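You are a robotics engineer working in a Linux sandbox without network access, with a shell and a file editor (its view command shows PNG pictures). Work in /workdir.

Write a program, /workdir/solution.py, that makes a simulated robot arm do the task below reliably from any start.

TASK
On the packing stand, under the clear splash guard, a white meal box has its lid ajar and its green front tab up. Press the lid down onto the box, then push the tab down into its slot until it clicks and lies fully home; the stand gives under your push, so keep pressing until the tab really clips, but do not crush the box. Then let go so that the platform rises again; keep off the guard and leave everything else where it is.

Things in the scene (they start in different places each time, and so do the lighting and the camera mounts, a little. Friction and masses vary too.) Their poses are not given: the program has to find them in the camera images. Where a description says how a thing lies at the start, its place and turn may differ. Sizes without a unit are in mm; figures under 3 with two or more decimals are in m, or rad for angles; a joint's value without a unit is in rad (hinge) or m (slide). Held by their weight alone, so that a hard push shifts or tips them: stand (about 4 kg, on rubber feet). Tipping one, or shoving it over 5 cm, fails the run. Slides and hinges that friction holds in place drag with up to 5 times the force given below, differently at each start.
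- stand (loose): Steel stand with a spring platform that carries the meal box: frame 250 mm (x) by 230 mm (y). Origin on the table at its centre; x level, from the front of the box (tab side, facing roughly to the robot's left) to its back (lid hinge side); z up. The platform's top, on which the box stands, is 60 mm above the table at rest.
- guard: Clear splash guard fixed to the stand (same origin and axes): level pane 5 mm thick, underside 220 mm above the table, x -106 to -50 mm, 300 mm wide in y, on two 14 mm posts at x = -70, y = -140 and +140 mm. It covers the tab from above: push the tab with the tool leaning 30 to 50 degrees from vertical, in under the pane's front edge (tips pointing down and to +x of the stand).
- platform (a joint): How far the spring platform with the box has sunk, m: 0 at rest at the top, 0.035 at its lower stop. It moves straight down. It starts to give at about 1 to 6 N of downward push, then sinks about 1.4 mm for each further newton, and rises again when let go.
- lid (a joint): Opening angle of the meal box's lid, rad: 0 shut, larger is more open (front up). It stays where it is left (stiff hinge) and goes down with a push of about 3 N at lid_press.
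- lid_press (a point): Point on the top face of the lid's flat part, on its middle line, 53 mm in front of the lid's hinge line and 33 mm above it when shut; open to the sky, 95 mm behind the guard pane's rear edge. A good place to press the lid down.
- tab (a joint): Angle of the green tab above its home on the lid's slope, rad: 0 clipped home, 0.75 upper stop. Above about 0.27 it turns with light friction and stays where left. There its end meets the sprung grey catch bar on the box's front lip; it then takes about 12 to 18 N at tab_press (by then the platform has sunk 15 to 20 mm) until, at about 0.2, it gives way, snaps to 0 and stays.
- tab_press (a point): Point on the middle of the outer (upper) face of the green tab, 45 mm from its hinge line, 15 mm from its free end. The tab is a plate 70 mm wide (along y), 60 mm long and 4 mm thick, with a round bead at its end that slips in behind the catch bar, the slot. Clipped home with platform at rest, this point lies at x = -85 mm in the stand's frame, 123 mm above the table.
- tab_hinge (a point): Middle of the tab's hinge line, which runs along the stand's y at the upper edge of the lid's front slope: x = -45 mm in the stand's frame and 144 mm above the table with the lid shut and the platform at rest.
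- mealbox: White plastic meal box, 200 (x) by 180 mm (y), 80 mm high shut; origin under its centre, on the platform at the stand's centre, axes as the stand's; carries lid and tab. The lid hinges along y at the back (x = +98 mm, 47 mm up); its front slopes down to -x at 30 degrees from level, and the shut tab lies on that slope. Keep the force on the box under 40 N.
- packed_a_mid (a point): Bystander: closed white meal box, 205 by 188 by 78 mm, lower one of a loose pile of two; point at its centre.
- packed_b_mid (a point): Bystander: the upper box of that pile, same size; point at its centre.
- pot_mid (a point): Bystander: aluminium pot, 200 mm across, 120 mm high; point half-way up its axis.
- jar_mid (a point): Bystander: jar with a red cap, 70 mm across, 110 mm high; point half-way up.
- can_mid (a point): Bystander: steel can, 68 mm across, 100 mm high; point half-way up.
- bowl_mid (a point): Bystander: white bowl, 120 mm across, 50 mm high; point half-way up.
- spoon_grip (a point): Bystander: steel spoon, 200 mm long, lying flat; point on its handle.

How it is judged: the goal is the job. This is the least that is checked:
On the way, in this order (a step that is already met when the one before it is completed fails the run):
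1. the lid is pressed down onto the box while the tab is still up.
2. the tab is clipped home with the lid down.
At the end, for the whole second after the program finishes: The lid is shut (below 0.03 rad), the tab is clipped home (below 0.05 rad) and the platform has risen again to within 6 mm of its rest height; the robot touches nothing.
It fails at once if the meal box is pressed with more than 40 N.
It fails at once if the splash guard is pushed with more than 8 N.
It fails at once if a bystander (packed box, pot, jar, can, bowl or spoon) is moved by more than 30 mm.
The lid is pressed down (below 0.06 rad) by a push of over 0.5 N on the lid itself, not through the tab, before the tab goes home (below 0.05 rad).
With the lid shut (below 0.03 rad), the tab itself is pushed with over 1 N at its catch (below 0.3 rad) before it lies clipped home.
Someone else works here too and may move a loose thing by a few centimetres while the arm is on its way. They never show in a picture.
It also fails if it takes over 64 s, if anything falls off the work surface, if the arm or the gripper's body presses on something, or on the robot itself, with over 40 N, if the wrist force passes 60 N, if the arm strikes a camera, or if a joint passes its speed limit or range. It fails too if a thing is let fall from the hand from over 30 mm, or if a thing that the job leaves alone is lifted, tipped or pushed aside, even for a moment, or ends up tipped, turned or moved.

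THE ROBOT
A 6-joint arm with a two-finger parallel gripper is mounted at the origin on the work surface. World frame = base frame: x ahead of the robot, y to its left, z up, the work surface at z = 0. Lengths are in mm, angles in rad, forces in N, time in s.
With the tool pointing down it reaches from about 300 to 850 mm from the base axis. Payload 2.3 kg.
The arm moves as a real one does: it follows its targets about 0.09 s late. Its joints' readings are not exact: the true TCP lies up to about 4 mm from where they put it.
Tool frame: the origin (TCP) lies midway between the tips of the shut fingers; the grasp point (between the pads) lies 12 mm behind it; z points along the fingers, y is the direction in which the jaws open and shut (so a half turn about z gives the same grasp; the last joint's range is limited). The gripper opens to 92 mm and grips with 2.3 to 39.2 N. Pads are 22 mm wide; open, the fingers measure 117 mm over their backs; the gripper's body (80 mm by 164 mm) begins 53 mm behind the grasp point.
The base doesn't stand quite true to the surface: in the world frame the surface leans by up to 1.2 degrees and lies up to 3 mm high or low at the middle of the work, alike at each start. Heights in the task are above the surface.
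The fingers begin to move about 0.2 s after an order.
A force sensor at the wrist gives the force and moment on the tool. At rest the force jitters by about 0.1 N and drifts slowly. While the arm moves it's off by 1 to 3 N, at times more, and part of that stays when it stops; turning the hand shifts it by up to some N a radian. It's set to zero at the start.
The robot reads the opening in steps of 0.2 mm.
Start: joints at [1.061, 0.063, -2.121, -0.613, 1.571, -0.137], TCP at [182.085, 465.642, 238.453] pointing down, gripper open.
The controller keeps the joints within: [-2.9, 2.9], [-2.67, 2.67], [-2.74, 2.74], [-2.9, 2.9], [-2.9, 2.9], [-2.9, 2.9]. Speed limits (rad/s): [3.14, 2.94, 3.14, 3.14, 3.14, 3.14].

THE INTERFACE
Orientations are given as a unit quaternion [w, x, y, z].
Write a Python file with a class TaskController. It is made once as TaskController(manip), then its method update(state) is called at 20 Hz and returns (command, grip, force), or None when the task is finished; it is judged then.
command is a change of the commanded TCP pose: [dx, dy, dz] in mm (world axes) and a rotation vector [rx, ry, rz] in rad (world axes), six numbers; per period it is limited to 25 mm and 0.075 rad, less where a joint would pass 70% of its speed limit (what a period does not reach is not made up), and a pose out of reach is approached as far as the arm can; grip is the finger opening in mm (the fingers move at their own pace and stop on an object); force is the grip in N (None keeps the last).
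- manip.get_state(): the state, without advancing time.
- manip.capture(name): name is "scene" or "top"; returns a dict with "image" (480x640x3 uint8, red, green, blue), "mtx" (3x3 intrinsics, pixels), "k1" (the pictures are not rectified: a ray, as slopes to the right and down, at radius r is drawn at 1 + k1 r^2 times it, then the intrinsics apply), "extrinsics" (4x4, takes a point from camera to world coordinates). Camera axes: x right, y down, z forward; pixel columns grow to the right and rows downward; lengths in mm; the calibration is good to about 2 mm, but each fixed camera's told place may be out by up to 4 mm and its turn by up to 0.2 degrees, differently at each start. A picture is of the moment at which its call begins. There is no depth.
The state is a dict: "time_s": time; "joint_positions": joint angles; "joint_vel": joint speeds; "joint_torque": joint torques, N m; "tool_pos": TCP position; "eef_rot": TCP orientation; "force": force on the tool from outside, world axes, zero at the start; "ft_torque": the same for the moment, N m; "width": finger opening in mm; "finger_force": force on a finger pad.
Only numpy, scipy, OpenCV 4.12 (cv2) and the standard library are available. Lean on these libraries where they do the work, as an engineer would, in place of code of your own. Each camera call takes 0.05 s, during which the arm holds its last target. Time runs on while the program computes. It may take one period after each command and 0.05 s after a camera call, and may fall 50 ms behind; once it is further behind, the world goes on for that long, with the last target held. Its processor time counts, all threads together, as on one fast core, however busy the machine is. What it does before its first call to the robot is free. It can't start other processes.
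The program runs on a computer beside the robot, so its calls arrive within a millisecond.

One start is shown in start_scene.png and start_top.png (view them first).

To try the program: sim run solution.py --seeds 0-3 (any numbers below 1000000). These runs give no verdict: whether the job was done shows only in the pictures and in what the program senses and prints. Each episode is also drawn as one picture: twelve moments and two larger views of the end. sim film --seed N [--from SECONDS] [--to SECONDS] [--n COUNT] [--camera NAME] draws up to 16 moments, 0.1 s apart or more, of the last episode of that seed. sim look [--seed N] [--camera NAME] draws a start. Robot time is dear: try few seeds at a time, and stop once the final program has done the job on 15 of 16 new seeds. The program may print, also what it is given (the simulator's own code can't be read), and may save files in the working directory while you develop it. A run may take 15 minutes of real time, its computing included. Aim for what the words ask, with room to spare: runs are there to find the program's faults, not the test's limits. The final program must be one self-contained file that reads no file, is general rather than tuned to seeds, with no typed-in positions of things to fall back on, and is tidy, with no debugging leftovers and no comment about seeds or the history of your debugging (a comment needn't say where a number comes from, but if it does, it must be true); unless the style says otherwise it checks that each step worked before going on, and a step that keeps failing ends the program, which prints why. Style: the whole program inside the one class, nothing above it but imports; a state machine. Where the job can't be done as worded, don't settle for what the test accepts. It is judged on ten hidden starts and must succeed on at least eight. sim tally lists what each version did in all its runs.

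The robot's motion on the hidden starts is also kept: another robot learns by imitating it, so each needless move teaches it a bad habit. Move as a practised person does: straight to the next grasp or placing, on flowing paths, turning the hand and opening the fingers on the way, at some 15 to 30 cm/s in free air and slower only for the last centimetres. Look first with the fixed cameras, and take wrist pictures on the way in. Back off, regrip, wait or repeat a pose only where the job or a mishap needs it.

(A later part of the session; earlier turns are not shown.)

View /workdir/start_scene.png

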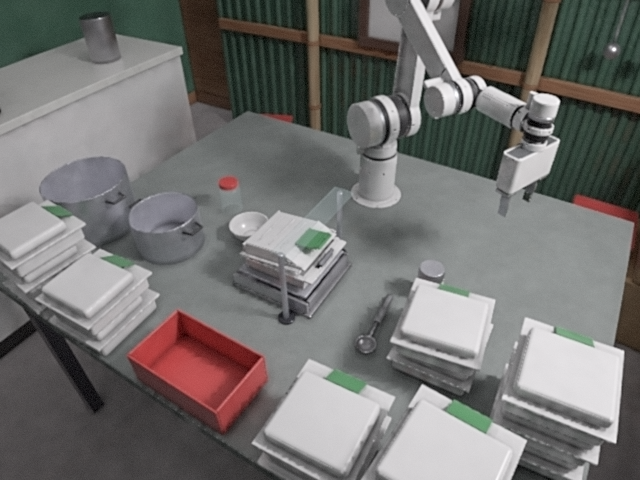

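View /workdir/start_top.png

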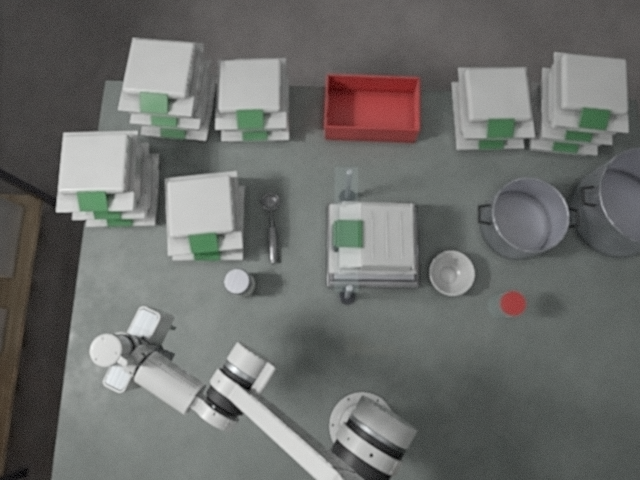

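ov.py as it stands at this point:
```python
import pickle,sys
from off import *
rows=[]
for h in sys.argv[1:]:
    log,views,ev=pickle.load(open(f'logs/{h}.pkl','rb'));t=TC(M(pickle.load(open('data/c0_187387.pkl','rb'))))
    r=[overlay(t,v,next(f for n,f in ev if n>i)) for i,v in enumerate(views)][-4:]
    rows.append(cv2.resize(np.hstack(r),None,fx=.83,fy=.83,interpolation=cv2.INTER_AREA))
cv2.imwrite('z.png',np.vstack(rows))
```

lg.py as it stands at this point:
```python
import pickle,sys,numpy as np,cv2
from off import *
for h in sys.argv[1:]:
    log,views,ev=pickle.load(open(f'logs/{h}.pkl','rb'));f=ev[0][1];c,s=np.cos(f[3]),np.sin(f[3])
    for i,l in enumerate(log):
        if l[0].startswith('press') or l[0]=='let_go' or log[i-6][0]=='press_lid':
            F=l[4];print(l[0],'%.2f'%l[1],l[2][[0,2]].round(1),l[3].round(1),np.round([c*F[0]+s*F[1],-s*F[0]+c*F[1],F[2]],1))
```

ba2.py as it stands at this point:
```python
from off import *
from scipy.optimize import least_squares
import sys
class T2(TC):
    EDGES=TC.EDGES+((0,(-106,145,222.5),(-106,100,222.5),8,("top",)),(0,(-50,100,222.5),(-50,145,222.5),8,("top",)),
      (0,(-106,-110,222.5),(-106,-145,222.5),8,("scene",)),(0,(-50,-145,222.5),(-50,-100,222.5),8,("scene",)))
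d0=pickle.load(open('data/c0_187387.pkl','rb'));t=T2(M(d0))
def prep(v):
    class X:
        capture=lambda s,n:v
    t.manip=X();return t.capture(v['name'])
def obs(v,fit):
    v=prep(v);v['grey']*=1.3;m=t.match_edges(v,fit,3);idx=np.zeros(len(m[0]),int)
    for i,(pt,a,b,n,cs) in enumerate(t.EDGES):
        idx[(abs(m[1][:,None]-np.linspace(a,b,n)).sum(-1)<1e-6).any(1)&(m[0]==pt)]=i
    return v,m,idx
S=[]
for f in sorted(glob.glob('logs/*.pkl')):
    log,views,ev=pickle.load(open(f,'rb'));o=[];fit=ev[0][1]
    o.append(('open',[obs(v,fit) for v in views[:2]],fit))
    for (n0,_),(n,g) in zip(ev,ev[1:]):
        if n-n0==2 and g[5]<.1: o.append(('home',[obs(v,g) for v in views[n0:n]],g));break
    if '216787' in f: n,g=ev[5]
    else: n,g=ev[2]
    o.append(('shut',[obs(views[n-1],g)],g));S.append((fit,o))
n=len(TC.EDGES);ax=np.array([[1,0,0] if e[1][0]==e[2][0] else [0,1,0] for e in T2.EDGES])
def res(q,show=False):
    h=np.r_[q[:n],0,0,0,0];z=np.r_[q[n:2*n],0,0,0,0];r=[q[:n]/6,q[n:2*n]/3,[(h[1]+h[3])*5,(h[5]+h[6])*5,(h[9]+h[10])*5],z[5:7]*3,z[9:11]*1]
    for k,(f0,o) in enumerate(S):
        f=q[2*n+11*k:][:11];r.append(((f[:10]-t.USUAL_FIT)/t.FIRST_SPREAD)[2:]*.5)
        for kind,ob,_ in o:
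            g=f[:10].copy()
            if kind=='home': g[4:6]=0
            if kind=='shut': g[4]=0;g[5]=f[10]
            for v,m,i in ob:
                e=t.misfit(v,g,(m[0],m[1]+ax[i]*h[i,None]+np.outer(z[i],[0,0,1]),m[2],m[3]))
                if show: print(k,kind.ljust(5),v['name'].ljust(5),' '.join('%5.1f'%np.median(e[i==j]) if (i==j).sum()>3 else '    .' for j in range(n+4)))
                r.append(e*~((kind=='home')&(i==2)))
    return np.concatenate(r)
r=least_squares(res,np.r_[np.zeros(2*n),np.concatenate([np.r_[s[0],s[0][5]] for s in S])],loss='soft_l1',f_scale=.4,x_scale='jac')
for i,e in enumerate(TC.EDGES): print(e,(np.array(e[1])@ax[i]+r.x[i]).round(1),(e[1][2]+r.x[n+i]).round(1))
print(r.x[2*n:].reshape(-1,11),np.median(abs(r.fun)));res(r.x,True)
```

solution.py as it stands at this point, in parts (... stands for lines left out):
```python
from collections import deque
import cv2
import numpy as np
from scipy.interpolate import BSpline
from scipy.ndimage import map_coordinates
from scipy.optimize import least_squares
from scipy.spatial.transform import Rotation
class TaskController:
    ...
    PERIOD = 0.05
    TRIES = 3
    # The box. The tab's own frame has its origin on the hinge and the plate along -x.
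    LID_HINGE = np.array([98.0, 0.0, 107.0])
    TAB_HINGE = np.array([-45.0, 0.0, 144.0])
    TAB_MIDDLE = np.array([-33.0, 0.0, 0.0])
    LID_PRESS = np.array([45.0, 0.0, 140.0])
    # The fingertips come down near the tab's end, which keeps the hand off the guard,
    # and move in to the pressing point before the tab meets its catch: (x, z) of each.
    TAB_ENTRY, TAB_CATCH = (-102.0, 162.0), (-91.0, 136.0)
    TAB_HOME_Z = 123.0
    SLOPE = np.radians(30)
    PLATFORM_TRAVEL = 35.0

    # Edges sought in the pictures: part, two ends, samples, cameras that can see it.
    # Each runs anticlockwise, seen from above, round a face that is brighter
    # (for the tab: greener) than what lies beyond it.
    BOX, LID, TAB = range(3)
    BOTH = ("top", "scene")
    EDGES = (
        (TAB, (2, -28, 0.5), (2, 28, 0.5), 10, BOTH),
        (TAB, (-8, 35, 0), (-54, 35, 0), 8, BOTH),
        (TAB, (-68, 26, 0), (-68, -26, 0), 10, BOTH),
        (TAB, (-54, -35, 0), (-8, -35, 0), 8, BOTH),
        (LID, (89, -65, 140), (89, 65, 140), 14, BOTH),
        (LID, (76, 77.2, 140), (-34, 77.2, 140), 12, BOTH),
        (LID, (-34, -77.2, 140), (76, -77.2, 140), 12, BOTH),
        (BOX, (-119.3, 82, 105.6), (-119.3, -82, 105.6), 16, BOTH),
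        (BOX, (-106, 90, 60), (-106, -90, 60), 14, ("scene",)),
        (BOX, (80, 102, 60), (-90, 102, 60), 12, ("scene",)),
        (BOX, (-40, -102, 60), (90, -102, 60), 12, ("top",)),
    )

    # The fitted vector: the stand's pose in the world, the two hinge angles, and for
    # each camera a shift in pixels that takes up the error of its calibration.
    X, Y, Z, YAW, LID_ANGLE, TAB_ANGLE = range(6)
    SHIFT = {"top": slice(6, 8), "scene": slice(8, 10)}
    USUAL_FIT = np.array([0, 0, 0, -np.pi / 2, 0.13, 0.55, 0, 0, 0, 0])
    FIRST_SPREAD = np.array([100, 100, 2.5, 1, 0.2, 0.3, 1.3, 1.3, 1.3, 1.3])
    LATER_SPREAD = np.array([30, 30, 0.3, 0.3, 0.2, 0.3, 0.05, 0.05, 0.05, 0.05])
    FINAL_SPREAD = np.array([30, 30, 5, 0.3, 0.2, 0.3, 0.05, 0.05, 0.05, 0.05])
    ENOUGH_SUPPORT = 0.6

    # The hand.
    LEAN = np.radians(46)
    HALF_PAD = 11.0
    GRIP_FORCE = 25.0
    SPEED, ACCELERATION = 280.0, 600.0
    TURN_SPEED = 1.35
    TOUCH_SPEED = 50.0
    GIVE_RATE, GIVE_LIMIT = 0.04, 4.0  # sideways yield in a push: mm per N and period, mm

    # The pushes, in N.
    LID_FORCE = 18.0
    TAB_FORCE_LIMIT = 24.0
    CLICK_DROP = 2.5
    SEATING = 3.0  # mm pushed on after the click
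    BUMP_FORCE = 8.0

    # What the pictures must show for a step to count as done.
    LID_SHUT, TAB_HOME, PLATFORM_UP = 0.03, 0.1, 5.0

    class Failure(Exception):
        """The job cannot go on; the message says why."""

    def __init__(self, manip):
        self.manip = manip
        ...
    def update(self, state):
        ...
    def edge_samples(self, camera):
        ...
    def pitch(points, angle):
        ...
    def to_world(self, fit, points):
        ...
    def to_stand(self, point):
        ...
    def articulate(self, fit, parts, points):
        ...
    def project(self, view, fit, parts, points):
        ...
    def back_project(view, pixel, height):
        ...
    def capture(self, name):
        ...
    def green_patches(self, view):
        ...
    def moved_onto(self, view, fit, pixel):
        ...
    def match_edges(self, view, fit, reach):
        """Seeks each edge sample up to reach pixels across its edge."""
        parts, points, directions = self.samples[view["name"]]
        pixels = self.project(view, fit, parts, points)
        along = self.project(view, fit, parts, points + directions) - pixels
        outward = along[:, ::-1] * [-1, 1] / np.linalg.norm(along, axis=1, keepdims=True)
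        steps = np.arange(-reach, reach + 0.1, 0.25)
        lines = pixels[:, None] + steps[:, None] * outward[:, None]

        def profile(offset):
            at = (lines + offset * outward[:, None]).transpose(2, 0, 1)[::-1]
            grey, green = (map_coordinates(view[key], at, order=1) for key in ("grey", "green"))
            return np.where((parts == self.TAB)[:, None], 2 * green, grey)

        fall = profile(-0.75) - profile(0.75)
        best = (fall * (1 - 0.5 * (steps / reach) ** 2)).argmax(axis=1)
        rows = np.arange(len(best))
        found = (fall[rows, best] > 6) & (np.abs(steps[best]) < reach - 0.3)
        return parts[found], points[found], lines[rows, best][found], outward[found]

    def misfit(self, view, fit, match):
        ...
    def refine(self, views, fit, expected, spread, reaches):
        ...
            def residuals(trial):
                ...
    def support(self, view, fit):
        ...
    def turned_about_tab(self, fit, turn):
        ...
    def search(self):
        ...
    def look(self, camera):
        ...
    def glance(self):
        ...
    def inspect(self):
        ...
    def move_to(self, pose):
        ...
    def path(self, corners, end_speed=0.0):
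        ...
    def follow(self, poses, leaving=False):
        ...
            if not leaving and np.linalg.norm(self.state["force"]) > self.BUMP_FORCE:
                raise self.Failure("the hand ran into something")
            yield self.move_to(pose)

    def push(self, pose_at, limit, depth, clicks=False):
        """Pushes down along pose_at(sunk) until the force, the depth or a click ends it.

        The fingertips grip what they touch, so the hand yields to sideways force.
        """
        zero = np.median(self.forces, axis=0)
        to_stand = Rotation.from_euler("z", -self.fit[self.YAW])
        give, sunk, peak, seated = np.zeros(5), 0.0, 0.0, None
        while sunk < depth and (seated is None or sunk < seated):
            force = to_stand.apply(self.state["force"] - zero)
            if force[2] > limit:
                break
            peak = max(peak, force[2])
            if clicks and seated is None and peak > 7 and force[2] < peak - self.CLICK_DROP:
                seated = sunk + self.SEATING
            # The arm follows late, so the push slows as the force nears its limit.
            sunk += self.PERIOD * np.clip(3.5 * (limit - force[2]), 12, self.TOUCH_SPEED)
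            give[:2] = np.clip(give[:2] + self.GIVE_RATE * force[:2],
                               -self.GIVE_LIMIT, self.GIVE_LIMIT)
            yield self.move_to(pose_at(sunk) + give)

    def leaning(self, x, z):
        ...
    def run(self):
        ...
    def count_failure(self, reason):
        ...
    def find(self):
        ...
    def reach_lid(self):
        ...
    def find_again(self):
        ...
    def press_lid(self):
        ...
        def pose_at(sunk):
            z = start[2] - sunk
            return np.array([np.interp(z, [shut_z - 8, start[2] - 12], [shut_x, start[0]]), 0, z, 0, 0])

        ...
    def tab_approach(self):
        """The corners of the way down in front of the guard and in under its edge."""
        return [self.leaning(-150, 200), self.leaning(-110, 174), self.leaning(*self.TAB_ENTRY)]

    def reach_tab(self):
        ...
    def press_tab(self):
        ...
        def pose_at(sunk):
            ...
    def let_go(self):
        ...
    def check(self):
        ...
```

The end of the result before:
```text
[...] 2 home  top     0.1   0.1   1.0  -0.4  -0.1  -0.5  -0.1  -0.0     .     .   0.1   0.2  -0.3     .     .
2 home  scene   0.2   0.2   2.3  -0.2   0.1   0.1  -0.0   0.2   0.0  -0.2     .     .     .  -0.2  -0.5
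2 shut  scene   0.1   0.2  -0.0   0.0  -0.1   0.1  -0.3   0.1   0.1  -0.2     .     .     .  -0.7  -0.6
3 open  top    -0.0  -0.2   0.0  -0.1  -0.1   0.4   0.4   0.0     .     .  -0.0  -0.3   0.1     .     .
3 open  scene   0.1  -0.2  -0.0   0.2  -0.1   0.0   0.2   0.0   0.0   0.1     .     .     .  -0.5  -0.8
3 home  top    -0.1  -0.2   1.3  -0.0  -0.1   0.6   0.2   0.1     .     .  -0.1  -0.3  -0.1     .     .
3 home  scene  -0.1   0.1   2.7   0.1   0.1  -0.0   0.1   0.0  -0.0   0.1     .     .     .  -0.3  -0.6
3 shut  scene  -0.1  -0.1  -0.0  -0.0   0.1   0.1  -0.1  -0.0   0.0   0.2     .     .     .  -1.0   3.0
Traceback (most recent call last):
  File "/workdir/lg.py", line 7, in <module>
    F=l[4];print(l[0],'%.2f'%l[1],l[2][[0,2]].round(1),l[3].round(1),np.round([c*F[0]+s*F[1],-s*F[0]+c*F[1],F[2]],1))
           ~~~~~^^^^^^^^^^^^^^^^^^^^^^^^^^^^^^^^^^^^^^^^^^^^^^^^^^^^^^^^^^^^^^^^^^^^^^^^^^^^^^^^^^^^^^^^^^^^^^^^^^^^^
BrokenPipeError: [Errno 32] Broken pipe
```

```bash
cd /workdir; python3 - <<'E'
s=open('ba2.py').read()
s=s.replace("r.append(e*~((kind=='home')&(i==2)))","r.append(.7*e/(1+(e/.4)**2)**.25*~((kind=='home')&(i==2)))").replace("loss='soft_l1',f_scale=.4,","").replace("[2:]*.5)","[2:]*1.5)")
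open('ba2.py','w').write(s)
E
python3 ba2.py
```

```text
(2, (2, -28, 0.5), (2, 28, 0.5), 10, ('top', 'scene')) 2.9 0.6
(2, (-8, 35, 0), (-54, 35, 0), 8, ('top', 'scene')) 34.5 0.5
(2, (-68, 26, 0), (-68, -26, 0), 10, ('top', 'scene')) -69.6 1.1
(2, (-54, -35, 0), (-8, -35, 0), 8, ('top', 'scene')) -34.6 1.3
(1, (89, -65, 140), (89, 65, 140), 14, ('top', 'scene')) 88.9 138.3
(1, (76, 77.2, 140), (-34, 77.2, 140), 12, ('top', 'scene')) 77.6 140.1
(1, (-34, -77.2, 140), (76, -77.2, 140), 12, ('top', 'scene')) -77.6 140.0
(0, (-119.3, 82, 105.6), (-119.3, -82, 105.6), 16, ('top', 'scene')) -120.5 103.4
(0, (-106, 90, 60), (-106, -90, 60), 14, ('scene',)) -106.2 56.3
(0, (80, 102, 60), (-90, 102, 60), 12, ('scene',)) 102.1 59.1
(0, (-40, -102, 60), (90, -102, 60), 12, ('top',)) -102.0 60.1
[[ 566.558  -58.758    1.04    -1.764    0.117    0.597    0.442   -1.084    0.919   -0.626    0.602]
 [ 624.465 -132.605    0.583   -1.207    0.109    0.618   -0.482    0.512   -0.773   -0.358    0.624]
 [ 515.427 -105.193    1.487   -1.498    0.095    0.634   -0.313   -0.415   -0.077   -1.044    0.668]
 [ 564.778  -87.182    0.029   -1.855    0.128    0.514    0.614   -0.051    0.491   -0.029    0.511]] 0.13542609600261096
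0 open  top     0.2  -0.0   0.0   0.1   0.1  -0.0   0.3  -0.1     .     .  -0.1  -0.3  -0.2     .     .
0 open  scene  -0.0  -0.1   0.0   0.2   0.1   0.0   0.1   0.2  -0.1   0.4     .     .     .  -0.6  -0.9
0 home  top    -0.1   0.0   1.7  -0.0  -0.9   0.2   0.2   0.2     .     .  -0.1  -0.5  -0.2     .     .
0 home  scene   0.2   0.1   2.7  -0.1   0.0  -0.2   0.0   0.3  -0.1   0.4     .     .     .   0.2  -0.9
0 shut  scene   0.0   0.1  -0.0   0.2   0.1   0.2   0.1   0.2  -0.1   0.5     .     .     .  -0.4  -0.9
1 open  top     0.0   0.1  -0.2  -0.1   0.2  -0.9  -0.3  -0.0     .     .   0.2  -0.2  -0.8     .     .
1 open  scene  -0.1  -0.1   0.1  -0.1  -0.0     .  -0.2  -0.2   0.4  -0.4     .     .     .  -0.2  -0.3
1 home  top    -0.0   0.1   1.5  -0.3  -0.0  -0.9  -0.3   0.1     .     .   0.1  -0.3  -0.8     .     .
1 home  scene  -0.1   0.2   1.9  -0.2  -0.1     .  -0.2  -0.2   0.3  -0.4     .     .     .  -0.3  -0.5
1 shut  scene  -0.0  -0.1   0.1  -0.1   0.0     .  -0.1  -0.3   0.3  -0.2     .     .     .  -0.2  -0.3
2 open  top     0.1   0.2  -0.2  -0.1   0.3  -0.8  -0.2   0.0     .     .   0.3  -0.2  -0.4     .     .
2 open  scene  -0.1  -0.0   0.0  -0.0  -0.0  -0.0   0.2  -0.1   0.0  -0.3     .     .     .  -0.5  -1.1
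2 home  top     0.0   0.1   1.0  -0.4  -0.3  -0.7  -0.1  -0.0     .     .   0.2   0.0  -0.4     .     .
2 home  scene   0.1   0.3   2.3  -0.3   0.1   0.3  -0.2   0.2   0.0  -0.4     .     .     .  -0.1  -0.9
2 shut  scene   0.0   0.2  -0.0  -0.0  -0.1   0.2  -0.4   0.1   0.1  -0.4     .     .     .  -0.5  -1.0
3 open  top     0.1  -0.1   0.1  -0.1  -0.0   0.5   0.4   0.3     .     .   0.1  -0.4   0.1     .     .
3 open  scene  -0.0  -0.2  -0.0   0.1  -0.2   0.1  -0.1   0.0  -0.2   0.1     .     .     .  -0.4  -1.1
3 home  top    -0.1  -0.1   1.5  -0.1  -0.1   0.7   0.2   0.4     .     .   0.0  -0.4  -0.1     .     .
3 home  scene  -0.2  -0.0   2.7   0.1   0.0  -0.1  -0.1  -0.0  -0.2   0.1     .     .     .  -0.2  -1.0
3 shut  scene  -0.1  -0.2  -0.0  -0.1   0.1   0.1  -0.3  -0.0  -0.1   0.1     .     .     .  -1.0   2.7
```

```bash
cd /workdir; python3 - <<'E'
s=open('solution.py').read()
a=s.index("        (TAB, (2, -28");b=s.index("    )\n\n    # The fitted")
s=s[:a]+'''        (TAB, (3, -28, 0.6), (3, 28, 0.6), 10, BOTH),
        (TAB, (-8, 34.6, 0.8), (-54, 34.6, 0.8), 8, BOTH),
        (TAB, (-69.4, 26, 1), (-69.4, -26, 1), 10, BOTH),
        (TAB, (-54, -34.6, 0.8), (-8, -34.6, 0.8), 8, BOTH),
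        (LID, (89, -65, 138.3), (89, 65, 138.3), 14, BOTH),
        (LID, (76, 77.6, 140), (-34, 77.6, 140), 12, BOTH),
        (LID, (-34, -77.6, 140), (76, -77.6, 140), 12, BOTH),
        (BOX, (-120.3, 82, 103.4), (-120.3, -82, 103.4), 16, BOTH),
        (BOX, (-106, 90, 56.3), (-106, -90, 56.3), 14, ("scene",)),
        (BOX, (80, 102, 59), (-90, 102, 59), 12, ("scene",)),
        (BOX, (-40, -102, 60), (90, -102, 60), 12, ("top",)),
'''+s[b:]
s=s.replace("    )\n\n    # The fitted","    )\n    TAB_SHOWN_AT_HOME = 64.0  # beyond this length the catch bar hides the clipped tab\n\n    # The fitted")
s=s.replace('''        parts, points, directions = self.samples[view["name"]]
''','''        parts, points, directions = self.samples[view["name"]]
        if fit[self.TAB_ANGLE] < self.TAB_HOME:
            points = points.copy()
            points[parts == self.TAB, 0] = points[parts == self.TAB, 0].clip(-self.TAB_SHOWN_AT_HOME)
''')
s=s.replace("0.13, 0.55, 0,","0.12, 0.58, 0,")
s=s.replace("(-102.0, 162.0), (-91.0, 136.0)","(-101.0, 164.0), (-94.0, 136.0)").replace("self.leaning(-110, 174)","self.leaning(-110, 176)")
s=s.replace("LID_FORCE = 18.0","LID_FORCE = 21.0").replace("TAB_FORCE_LIMIT = 24.0","TAB_FORCE_LIMIT = 27.0")
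s=s.replace("    CLICK_DROP = 2.5\n","    CLICK_FORCE, CLICK_DROP = 9.5, 3.0  # a click is a fall this large from at least this force\n")
s=s.replace("peak > 7 and force[2] < peak - self.CLICK_DROP:","peak > max(self.CLICK_FORCE, force[2] + self.CLICK_DROP):")
s=s.replace("3.5 * (limit - force[2]), 12,","4.5 * (limit - force[2]), 10,")
s=s.replace("-self.GIVE_LIMIT, self.GIVE_LIMIT)","-self.GIVE_LIMIT, [0, self.GIVE_LIMIT])")
s=s.replace("so the hand yields to sideways force.\n","so the hand yields to sideways force, though\n        never towards +x: that would work against the lid's hinge and near the guard.\n")
s=s.replace("[shut_z - 8, start[2] - 12]","[shut_z - 14, start[2] - 12]")
s=s.replace("= 0.03, 0.1, 5.0","= 0.025, 0.1, 5.0")
open('solution.py','w').write(s)
E
python3 mk.py; mkdir -p old; mv logs/* old; sim run dev.py --seeds 3,5,6,7,8,9
```

```text
seed 3: ran (11.6 s)
  peaks (forces smoothed over 0.04 s; joint_speed as a share of its limit): {'wrist_N': 20.68, 'joint_speed': 0.4}
  printed:
    search [565.338 -86.808  -0.146  -1.857   0.128   0.514   0.704   0.153   0.529  -0.279]
    t=2.70 ('scene',) True d [ 0.086  0.224  0.012 -0.001] lid/tab [0.131 0.502] [0.93 1.  ] cpu 0.084
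    t=5.90 ('scene',) True d [-0.171  0.092  0.012  0.002] lid/tab [0.004 0.496] [0.92 1.  ] cpu 0.087
    t=6.85 ('scene',) True d [ 0.226 -0.044  0.004  0.003] lid/tab [0.004 0.499] [0.92 1.  ] cpu 0.067
    inspect (array([-0.243, -0.634, -0.764, -0.003]), array([0.008, 0.033]), array([0.9 , 0.89]))
    Done: the lid is shut, the tab is home and the platform is up.
    id 216787
    press_lid 164:-0(1) 160:-1(1) 157:-0(1) 156:-1(1) 154:-0(0) 152:-0(0) 150:-0(1) 147:8(3) 145:7(6) 142:9(8) 140:11(11) 137:12(10) 135:12(9) 133:13(7) 132:13(7) 130:14(6) 129:14(7) 128:15(6) 127:16(5) 126:16(5) 125:16(4) 124:17(4) 123:17(4) 123:18(4) 122:17(4) 122:17(4) 121:18(4) 121:18(4) 120:19(4) 120:18(3) 120:19(3) 119:19(2) 119:19(2) 118:19(3) 118:20(3) 118:20(2) 118:20(1)
    press_tab 175:-1(1) 172:-1(1) 170:-0(2) 168:-0(1) 166:0(1) 164:0(0) 162:-0(1) 159:-0(1) 156:-0(0) 154:3(3) 151:3(3) 149:3(4) 147:4(4) 144:3(4) 142:3(1) 139:6(3) 137:8(4) 135:9(4) 132:11(5) 130:12(6) 128:13(6) 126:14(7) 123:16(7) 121:16(7) 119:10(5) 117:18(5) 114:16(2) 112:15(4) 110:15(4)
seed 5: ran (12.35 s)
  peaks (forces smoothed over 0.04 s; joint_speed as a share of its limit): {'wrist_N': 20.83, 'joint_speed': 0.34}
  printed:
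    search [ 624.279 -131.864    0.604   -1.207    0.114    0.603   -0.442    0.546   -0.972   -0.374]
    t=3.00 ('scene',) True d [ 0.362  0.327  0.007 -0.002] lid/tab [0.117 0.605] [0.87 1.  ] cpu 0.069
    t=6.25 ('scene',) True d [-0.087  0.038  0.004  0.002] lid/tab [0.007 0.607] [0.84 1.  ] cpu 0.071
    t=7.20 ('scene',) True d [0.074 0.024 0.007 0.   ] lid/tab [0.008 0.608] [0.88 1.  ] cpu 0.059
    inspect (array([-0.343, -0.679, -0.267, -0.   ]), array([0.004, 0.011]), array([0.89, 1.  ]))
    Done: the lid is shut, the tab is home and the platform is up.
    id 194380
    press_lid 163:-1(1) 159:-1(0) 157:-0(1) 156:-0(1) 154:1(1) 152:1(1) 149:-0(1) 146:0(1) 144:6(2) 141:8(5) 139:9(5) 137:10(5) 135:11(4) 133:11(5) 131:12(5) 128:13(6) 126:13(7) 125:15(7) 123:15(7) 122:15(6) 121:16(6) 121:17(6) 120:17(5) 119:18(4) 119:18(4) 119:18(3) 118:19(3) 118:19(3) 118:19(2) 117:19(2) 117:19(1) 117:19(2) 116:19(2) 116:20(2) 116:20(1) 115:20(2) 115:20(2) 115:20(2)
    press_tab 172:-0(1) 170:-0(0) 168:-0(1) 167:-0(0) 166:0(1) 164:0(1) 162:0(1) 160:-0(1) 157:6(5) 155:8(6) 153:8(7) 150:9(7) 148:9(8) 145:8(7) 143:8(6) 140:8(3) 138:8(2) 136:8(2) 134:8(2) 132:10(0) 130:12(2) 127:13(3) 125:15(4) 123:16(4) 121:18(5) 119:19(5) 117:20(4) 115:19(3) 114:20(2) 113:20(1) 112:19(6) 110:10(4) 108:16(3) 106:17(2) 104:19(2) 103:19(2)
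seed 6: ran (11.15 s)
  peaks (forces smoothed over 0.04 s; joint_speed as a share of its limit): {'wrist_N': 21.22, 'joint_speed': 0.43}
  printed:
    search [542.8    26.816  -0.15   -1.734   0.146   0.563  -0.748  -0.174  -0.464  -0.75 ]
    t=2.35 ('scene',) True d [ 0.138  0.287 -0.004 -0.003] lid/tab [0.15  0.556] [0.99 1.  ] cpu 0.074
    t=5.40 ('scene',) True d [-0.456  0.017  0.005  0.003] lid/tab [0.    0.596] [1. 1.] cpu 0.069
    t=6.35 ('scene',) True d [ 0.053 -0.054  0.009  0.   ] lid/tab [0.001 0.592] [0.99 1.  ] cpu 0.070
    inspect (array([ 0.005, -0.514, -0.348, -0.001]), array([0.004, 0.005]), array([1., 1.]))
    Done: the lid is shut, the tab is home and the platform is up.
    id 186802
    press_lid 164:0(0) 160:-0(1) 158:-0(1) 156:0(1) 155:0(1) 153:1(1) 151:0(1) 148:7(4) 145:8(6) 143:8(6) 140:9(6) 138:10(6) 136:11(5) 133:11(5) 131:12(5) 129:13(5) 127:15(6) 125:16(6) 124:17(6) 123:17(5) 122:18(5) 121:18(5) 121:19(5) 120:19(5) 120:19(5) 120:19(4) 119:20(4) 119:20(4) 119:21(4) 118:21(3) 118:21(3) 118:21(3) 117:21(2) 117:21(2)
    press_tab 175:-0(1) 172:-0(1) 170:1(1) 168:1(1) 167:1(0) 164:1(1) 162:0(1) 159:0(1) 157:5(4) 154:6(5) 152:6(5) 150:5(5) 147:5(5) 145:5(4) 142:6(1) 140:7(3) 137:9(3) 135:10(4) 132:12(5) 130:13(6) 128:15(6) 126:15(6) 123:16(7) 121:18(7) 119:18(8) 116:6(2) 114:15(5) 112:18(4) 110:18(5) 108:18(4)
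seed 7: ran (11.15 s)
  peaks (forces smoothed over 0.04 s; joint_speed as a share of its limit): {'wrist_N': 20.79, 'joint_speed': 0.71}
  printed:
    search [603.937  89.015   0.032  -1.947   0.102   0.619   0.031  -0.971   0.719  -0.544]
    t=2.50 ('scene',) True d [-0.018  0.048 -0.014 -0.004] lid/tab [0.102 0.62 ] [0.99 1.  ] cpu 0.059
    t=5.45 ('scene',) True d [-0.395  0.226 -0.002  0.   ] lid/tab [-0.004  0.654] [0.99 1.  ] cpu 0.049
    t=6.40 ('scene',) True d [-0.239  0.    -0.008 -0.003] lid/tab [-0.007  0.667] [0.91 0.89] cpu 0.063
    inspect (array([ 0.232, -0.367, -0.229,  0.005]), array([0.003, 0.005]), array([0.91, 0.75]))
    Done: the lid is shut, the tab is home and the platform is up.
    id 176758
    press_lid 162:-0(1) 158:0(1) 156:0(0) 154:0(1) 153:0(1) 151:0(1) 149:0(1) 146:5(2) 143:6(4) 141:7(4) 139:8(5) 136:10(5) 134:11(6) 131:12(7) 129:13(8) 127:15(8) 126:16(9) 124:17(8) 124:17(7) 123:18(7) 122:18(7) 122:18(6) 122:18(6) 121:19(6) 121:19(5) 120:19(5) 120:20(5) 120:20(5) 119:20(5) 119:21(5) 119:21(4) 119:21(5)
    press_tab 177:0(1) 173:1(0) 170:-0(0) 168:-0(1) 167:0(0) 165:0(1) 162:0(1) 160:5(4) 157:4(4) 155:5(4) 152:4(4) 150:5(5) 147:4(5) 144:3(4) 142:8(4) 139:7(3) 137:9(4) 135:10(5) 132:12(5) 130:13(5) 128:14(6) 125:16(6) 123:16(6) 121:17(8) 118:3(1) 116:16(4) 114:18(4) 112:18(4) 110:17(4)
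seed 8: ran (11.77 s, 0.07 s of it while the program computed)
  peaks (forces smoothed over 0.04 s; joint_speed as a share of its limit): {'wrist_N': 24.24, 'joint_speed': 0.52}
  printed:
    search [491.798  -2.493   0.118  -1.163   0.148   0.473  -0.144   0.648  -0.343   0.412]
    t=2.42 ('scene',) True d [ 0.809  0.863  0.009 -0.013] lid/tab [0.153 0.495] [0.88 1.  ] cpu 0.041
    t=5.58 ('scene',) True d [ 0.121 -0.067  0.006 -0.003] lid/tab [0.02  0.511] [0.88 1.  ] cpu 0.051
    t=6.53 ('scene',) True d [ 0.069  0.099  0.003 -0.002] lid/tab [0.022 0.516] [0.88 1.  ] cpu 0.044
    inspect (array([-0.564, -1.267, -0.178,  0.018]), array([0.008, 0.053]), array([0.88, 1.  ]))
    Done: the lid is shut, the tab is home and the platform is up.
    id 190564
    press_lid 165:-1(1) 161:-0(1) 158:-1(1) 156:0(1) 155:0(1) 153:-0(2) 151:0(1) 148:7(1) 146:7(2) 143:9(5) 141:11(7) 139:11(8) 137:12(8) 135:13(6) 133:14(5) 131:15(4) 130:15(4) 128:16(4) 127:16(4) 126:17(4) 125:17(4) 124:18(4) 124:18(4) 123:18(4) 123:18(5) 122:18(4) 122:19(5) 121:19(5) 121:19(5) 121:19(4) 120:19(4) 120:20(3) 119:20(3) 119:20(3) 119:21(2) 119:20(1)
    press_tab 173:-1(1) 170:-0(1) 168:0(1) 166:0(1) 165:-0(2) 163:-0(1) 161:-0(2) 159:-1(2) 156:-0(2) 154:2(3) 151:2(3) 149:2(3) 146:2(3) 144:1(3) 142:6(4) 139:7(5) 137:8(6) 135:10(6) 133:11(6) 131:12(5) 128:12(4) 126:11(2) 123:11(3) 121:10(2) 119:12(3) 116:15(3) 114:15(4) 112:17(4) 110:18(3) 108:19(3) 106:20(3) 104:21(3) 103:22(2) 102:22(2) 102:23(2) 101:24(2) 101:24(2) 100:23(2)
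seed 9: ran (11.8 s)
  peaks (forces smoothed over 0.04 s; joint_speed as a share of its limit): {'wrist_N': 21.35, 'joint_speed': 0.68}
  printed:
    search [576.165 -66.905  -0.087  -2.224   0.087   0.441   0.242  -0.881   0.943  -1.059]
    t=2.70 ('scene',) True d [-0.09   0.085 -0.007 -0.002] lid/tab [0.089 0.436] [0.81 1.  ] cpu 0.067
    t=5.75 ('scene',) True d [-0.32   0.142 -0.005 -0.002] lid/tab [0.006 0.431] [0.81 1.  ] cpu 0.048
    t=6.70 ('scene',) True d [-2.557  2.521 -0.01  -0.042] lid/tab [0.004 0.443] [0.61 0.89] cpu 0.069
    inspect (array([ 2.881, -2.649,  0.051,  0.049]), array([ 0.005, -0.012]), array([0.59, 0.42]))
    Done: the lid is shut, the tab is home and the platform is up.
    id 203888
    press_lid 162:-1(1) 158:-0(1) 155:-1(1) 154:-0(1) 152:-0(1) 150:-1(0) 148:-0(1) 145:5(3) 142:6(5) 140:7(6) 137:9(9) 134:9(9) 132:11(8) 130:12(7) 128:12(6) 126:13(6) 124:14(5) 123:15(6) 122:15(6) 121:16(7) 120:18(6) 119:18(6) 118:18(6) 118:18(6) 118:18(6) 117:19(6) 117:19(6) 117:19(6) 116:20(6) 116:20(6) 116:20(6) 115:20(5) 115:20(5) 115:20(5)
    press_tab 176:-0(1) 173:-0(1) 170:-0(1) 168:-0(1) 166:0(1) 164:-1(1) 162:-1(0) 159:-1(1) 156:-0(0) 153:-1(1) 151:-0(0) 149:3(3) 147:6(5) 145:6(5) 143:7(4) 140:6(3) 138:6(4) 135:6(4) 132:10(5) 130:9(5) 127:11(5) 125:13(6) 123:14(6) 121:15(7) 119:17(7) 117:18(7) 114:19(7) 113:20(6) 111:19(8) 109:18(9) 107:5(2) 106:14(4) 104:18(5) 102:19(4) 100:18(2)
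seed 3 drawn, picture: /workdir/pics/film_21_3.png
seed 5 drawn, picture: /workdir/pics/film_21_5.png
seed 6 drawn, picture: /workdir/pics/film_21_6.png
seed 7 drawn, picture: /workdir/pics/film_21_7.png
seed 8 drawn, picture: /workdir/pics/film_21_8.png
seed 9 drawn, picture: /workdir/pics/film_21_9.png
6 run
```

```bash
cd /workdir; cat > an.py <<'E'
import pickle,sys,glob,numpy as np
from scipy.spatial.transform import Rotation as Ro
np.set_printoptions(precision=2,suppress=True,linewidth=200)
def box(a,b): return np.stack(np.meshgrid(*[np.linspace(i,j,14) for i,j in zip(a,b)]),-1).reshape(-1,3)
parts=dict(fing=box((-12,-20,-80),(12,20,0)),body=box((-30,-70,-175),(30,70,-76)),stated=box((-40,-82,-175),(40,82,-65)),cam=box((-70,-18,-95),(-28,18,-60)))
for f in sorted(glob.glob('logs/*.pkl')):
    log,views,ev=pickle.load(open(f,'rb'));t=np.array([l[1] for l in log]);q=np.array([l[5] for l in log]);v=abs(np.diff(q,axis=0))/np.maximum(np.diff(t),.05)[:,None]
    o=[]
    for n,Q in parts.items():
        D=[]
        for l in log:
            p=(Ro.from_euler('z',-l[8][3])*Ro.from_quat(l[7],scalar_first=True)).apply(Q)+l[3];D.append(np.linalg.norm(p-np.clip(p,[-106,-150,220],[-50,150,225]),axis=1).min())
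        o.append('%s %.0f'%(n,min(D)))
    k=v.max(1).argmax();l=log[-1]
    print(f[5:11],l[8][[0,1,3]],'q5min %.2f q6max %.2f qmax %.2f'%(q[:,4].min(),q[:,5].max(),abs(q).max()),'v',v.max(0),log[k][0],log[k][2],'enderr',l[3]-l[2][:3],*o,'Ffree %.1f'%max(np.linalg.norm(l[4]) for l in log if l[0] in('reach_lid','reach_tab') and l[3][2]>165))
E
python3 an.py; python3 ov.py 190564 203888 176758; python3 lg.py 190564 | grep press_tab
```

View /workdir/z.png

View /workdir/pics/film_21_9.png

```text
176758 [603.28  89.29  -1.95] q5min 1.00 q6max 2.52 qmax 2.52 v [0.65 1.18 2.24 1.9  0.78 0.97] reach_tab [-132.88    0.    275.98    0.      0.68] enderr [ 4.73  2.15 -5.83] fing 10 body 13 stated 0 cam 25 Ffree 2.6
186802 [542.53  27.06  -1.73] q5min 0.88 q6max 2.32 qmax 2.32 v [0.85 0.66 1.16 1.34 0.94 0.99] reach_tab [-123.05    0.    276.99    0.      0.65] enderr [ 0.69  0.74 -0.86] fing 14 body 17 stated 2 cam 25 Ffree 3.2
190564 [492.8   -1.6   -1.18] q5min 0.76 q6max 1.74 qmax 2.43 v [1.06 1.13 0.48 1.64 1.11 1.07] let_go [-130.25   -0.06  199.7     0.      0.8 ] enderr [0.8  0.17 0.36] fing 16 body 15 stated 1 cam 23 Ffree 3.3
194380 [ 624.63 -131.48   -1.21] q5min 0.79 q6max 1.30 qmax 2.24 v [0.78 0.93 0.86 1.07 1.06 0.63] let_go [-140.76   -0.01  223.58    0.      0.8 ] enderr [0.59 0.29 1.31] fing 17 body 16 stated 2 cam 22 Ffree 3.0
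203888 [573.2  -64.16  -2.27] q5min 1.03 q6max 2.58 qmax 2.58 v [0.68 1.16 2.14 1.87 0.77 0.95] reach_tab [-132.04    0.    276.11    0.      0.68] enderr [-0.43  2.49 -0.83] fing 13 body 16 stated 1 cam 25 Ffree 2.3
216787 [565.48 -86.54  -1.85] q5min 0.84 q6max 2.24 qmax 2.27 v [0.84 0.56 1.01 1.24 0.98 0.97] reach_tab [-123.08    0.    276.99    0.      0.65] enderr [ 0.99  0.68 -0.89] fing 14 body 16 stated 1 cam 24 Ffree 2.4
press_tab 7.38 [-92.7 169.4] [-97.9  -1.6 173.4] [-0.4  0.4 -1.4]
press_tab 7.42 [-92.1 166.9] [-95.1  -1.5 170.4] [-0.8  0.4 -0.4]
press_tab 7.47 [-91.5 164.4] [-93.5  -1.3 168.1] [-1.2  0.7  0.3]
press_tab 7.53 [-90.9 161.9] [-92.7  -0.9 166.4] [-0.8  0.8  0.4]
press_tab 7.58 [-90.4 159.4] [-92.3  -0.4 165. ] [-1.4  1.  -0.2]
press_tab 7.62 [-89.8 156.9] [-91.9   0.  163.4] [-1.1  0.8 -0.2]
press_tab 7.67 [-89.2 154.4] [-91.3   0.3 161.4] [-1.5  0.6 -0.1]
press_tab 7.72 [-88.6 151.9] [-90.7   0.4 159.1] [-1.6  0.6 -0.5]
press_tab 7.78 [-88.  149.4] [-90.1   0.3 156.5] [-1.4  1.  -0.4]
press_tab 7.83 [-87.5 146.9] [-89.4   0.4 153.9] [-3.2  0.9  2.3]
press_tab 7.88 [-87.  144.4] [-88.9   0.4 151.4] [-3.1  0.7  1.7]
press_tab 7.92 [-87.  141.9] [-88.3   0.4 148.9] [-2.6  0.6  1.6]
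press_tab 7.97 [-87.1 139.4] [-87.8   0.4 146.3] [-3.4  0.8  2. ]
press_tab 8.03 [-87.2 136.9] [-87.4   0.3 143.7] [-2.5  1.4  1.4]
press_tab 8.07 [-87.3 134.4] [-87.    0.4 141.5] [-4.4 -0.2  6.2]
press_tab 8.12 [-87.5 131.9] [-87.    0.6 139.3] [-5.1 -1.9  7. ]
press_tab 8.18 [-87.7 129.4] [-87.    0.7 137.1] [-4.9 -2.7  8.4]
press_tab 8.22 [-87.9 126.9] [-86.9   0.7 134.9] [-5.2 -3.   9.6]
press_tab 8.28 [-88.1 124.4] [-86.8   0.7 132.7] [-5.9 -2.5 10.7]
press_tab 8.32 [-88.3 121.9] [-86.7   0.7 130.6] [-4.8 -2.4 11.7]
press_tab 8.38 [-88.4 119.4] [-86.6   0.6 128.4] [-2.9 -2.7 12.3]
press_tab 8.43 [-88.3 116.9] [-86.3   0.6 126.3] [ 1.7 -1.8 11.4]
press_tab 8.47 [-88.4 114.4] [-86.7   0.2 123.1] [-2.9 -0.5 10.8]
press_tab 8.53 [-88.5 111.9] [-86.8   0.4 121.1] [-2.3 -0.9  9.7]
press_tab 8.57 [-88.6 109.4] [-86.9   0.3 118.6] [-2.7 -0.4 12.3]
press_tab 8.62 [-88.7 107. ] [-86.8   0.2 116.3] [-3.3  0.6 14.8]
press_tab 8.68 [-88.8 104.7] [-86.8   0.1 114.1] [-3.3  1.6 15.3]
press_tab 8.72 [-89.  102.7] [-86.8   0.1 111.9] [-3.3  1.4 16.8]
press_tab 8.78 [-89.1 101.1] [-86.8   0.2 109.7] [-3.4 -0.1 18.2]
press_tab 8.82 [-89.2  99.7] [-86.8   0.3 107.7] [-3.1 -0.5 19.5]
press_tab 8.88 [-89.3  98.5] [-86.8   0.3 105.9] [-3.  -0.5 20.2]
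press_tab 8.93 [-89.4  97.5] [-86.8   0.3 104.4] [-2.6 -0.8 20.9]
press_tab 8.97 [-89.4  96.7] [-86.8   0.3 103.3] [-1.8 -1.  22.1]
press_tab 9.03 [-89.5  96. ] [-86.9   0.3 102.4] [-1.5 -1.4 22.4]
press_tab 9.07 [-89.5  95.5] [-86.9   0.3 101.7] [-1.2 -2.  23.4]
```

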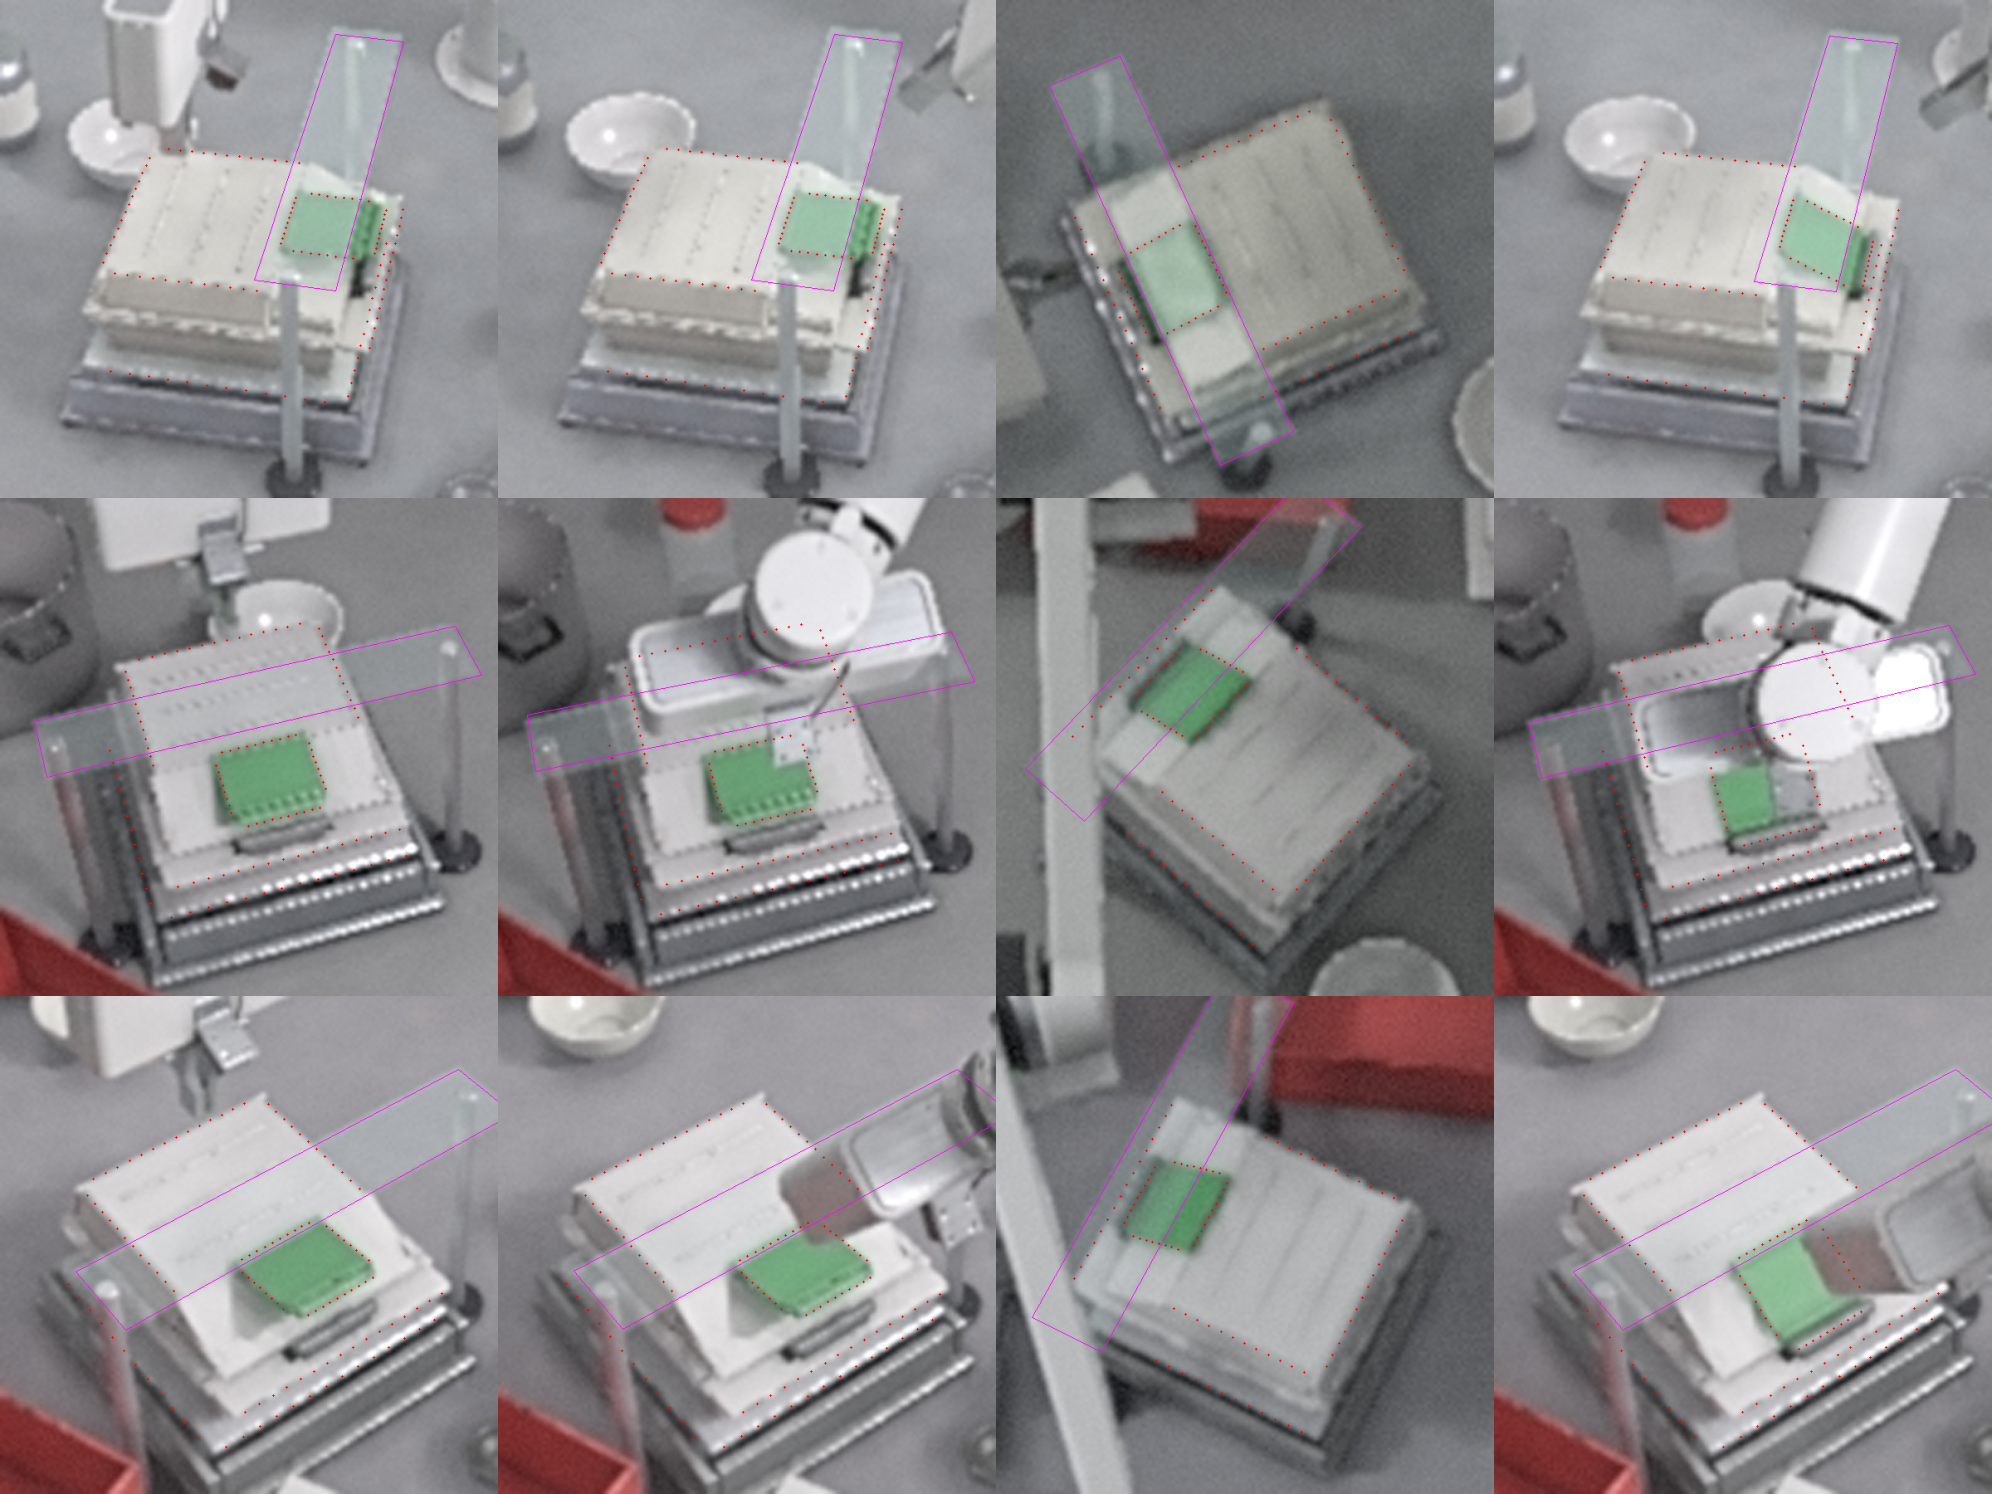

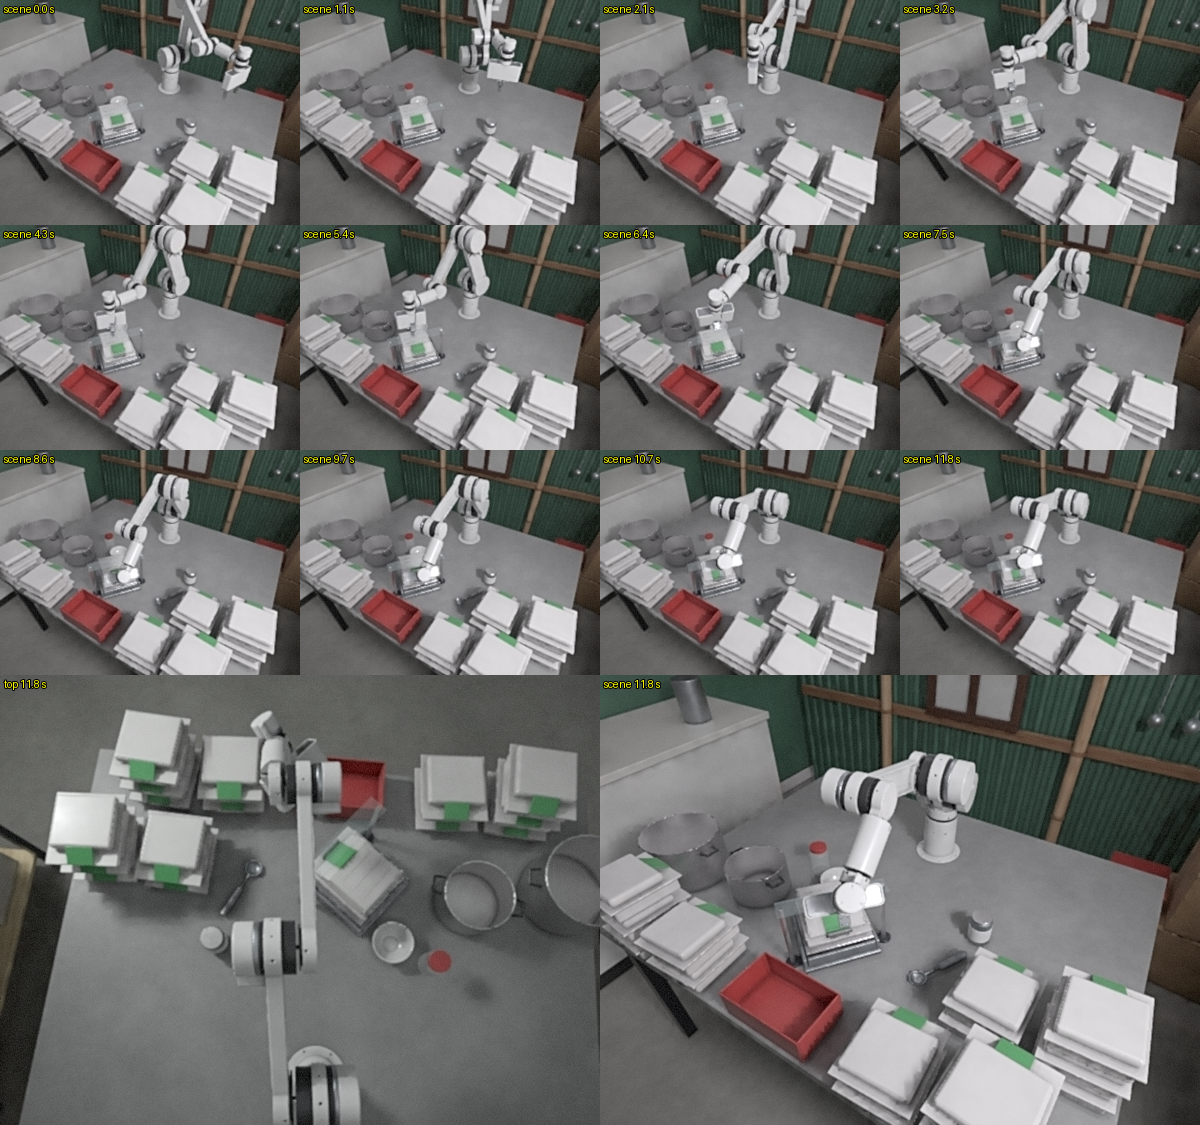

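```bash
cd /workdir; cat > kin.py <<'E'
import pickle,glob,numpy as np
from scipy.spatial.transform import Rotation as Ro
np.set_printoptions(precision=2,suppress=True,linewidth=200)
L=[l for f in glob.glob('logs/*.pkl') for l in pickle.load(open(f,'rb'))[0]][::3]
q=np.array([l[5] for l in L]);P=np.array([l[6] for l in L]);Z=Ro.from_quat([l[7] for l in L],scalar_first=True).apply([0,0,1])
R1=Ro.from_euler('z',-q[:,0]);p=R1.apply(P);z=R1.apply(Z)
a=q[:,1];b=q[:,1]-q[:,2];c=b+q[:,3]
print(np.c_[q,z,c][::60])
o=np.zeros(len(q));col=lambda x,y,z_:np.r_[x,y,z_]
cols=[col(o,o,o+1),col(o,o+1,o),col(o+1,o,o)]
for t in(a,b,c): cols+=[col(np.sin(t),o,np.cos(t)),col(np.cos(t),o,-np.sin(t))]
cols.append(z.T.ravel());A=np.array(cols).T
x=np.linalg.lstsq(A,p.T.ravel(),rcond=None)[0];print(x,abs(A@x-p.T.ravel()).max())
for f in glob.glob('logs/*.pkl'): print(f,max(l[5][2] for l in pickle.load(open(f,'rb'))[0]))
E
python3 kin.py
```

```text
[[ 1.06  0.06 -2.12 -0.61  1.57 -0.14 -0.    0.   -1.    1.57]
 [ 0.38  0.55 -1.47  0.06  0.91  2.29 -0.38 -0.61 -0.69  2.07]
 [ 0.34  0.9  -1.06  0.19  1.    2.46 -0.47 -0.54 -0.7   2.16]
 [ 0.13  0.58 -1.65 -0.26  0.85  2.13 -0.29 -0.66 -0.69  1.96]
 [ 0.43  0.26 -2.38 -1.03  0.77  1.62 -0.03 -0.72 -0.69  1.61]
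 [-0.37  0.63 -1.71 -0.78  1.57  0.84  0.01 -0.   -1.    1.56]
 [-0.31  0.44 -2.08 -0.95  1.57  1.92  0.   -0.   -1.    1.57]]
[276.99  68.3    0.   366.79   0.   319.21  -0.   211.04  -0.   220.84] 3.922195901395753e-12
logs/186802.pkl -1.2721604772238162
logs/176758.pkl 0.018088304909198428
logs/216787.pkl -1.2950869644308645
logs/190564.pkl -2.0670173050803706
logs/194380.pkl -1.5898015142359654
logs/203888.pkl -0.26473741577184134
```

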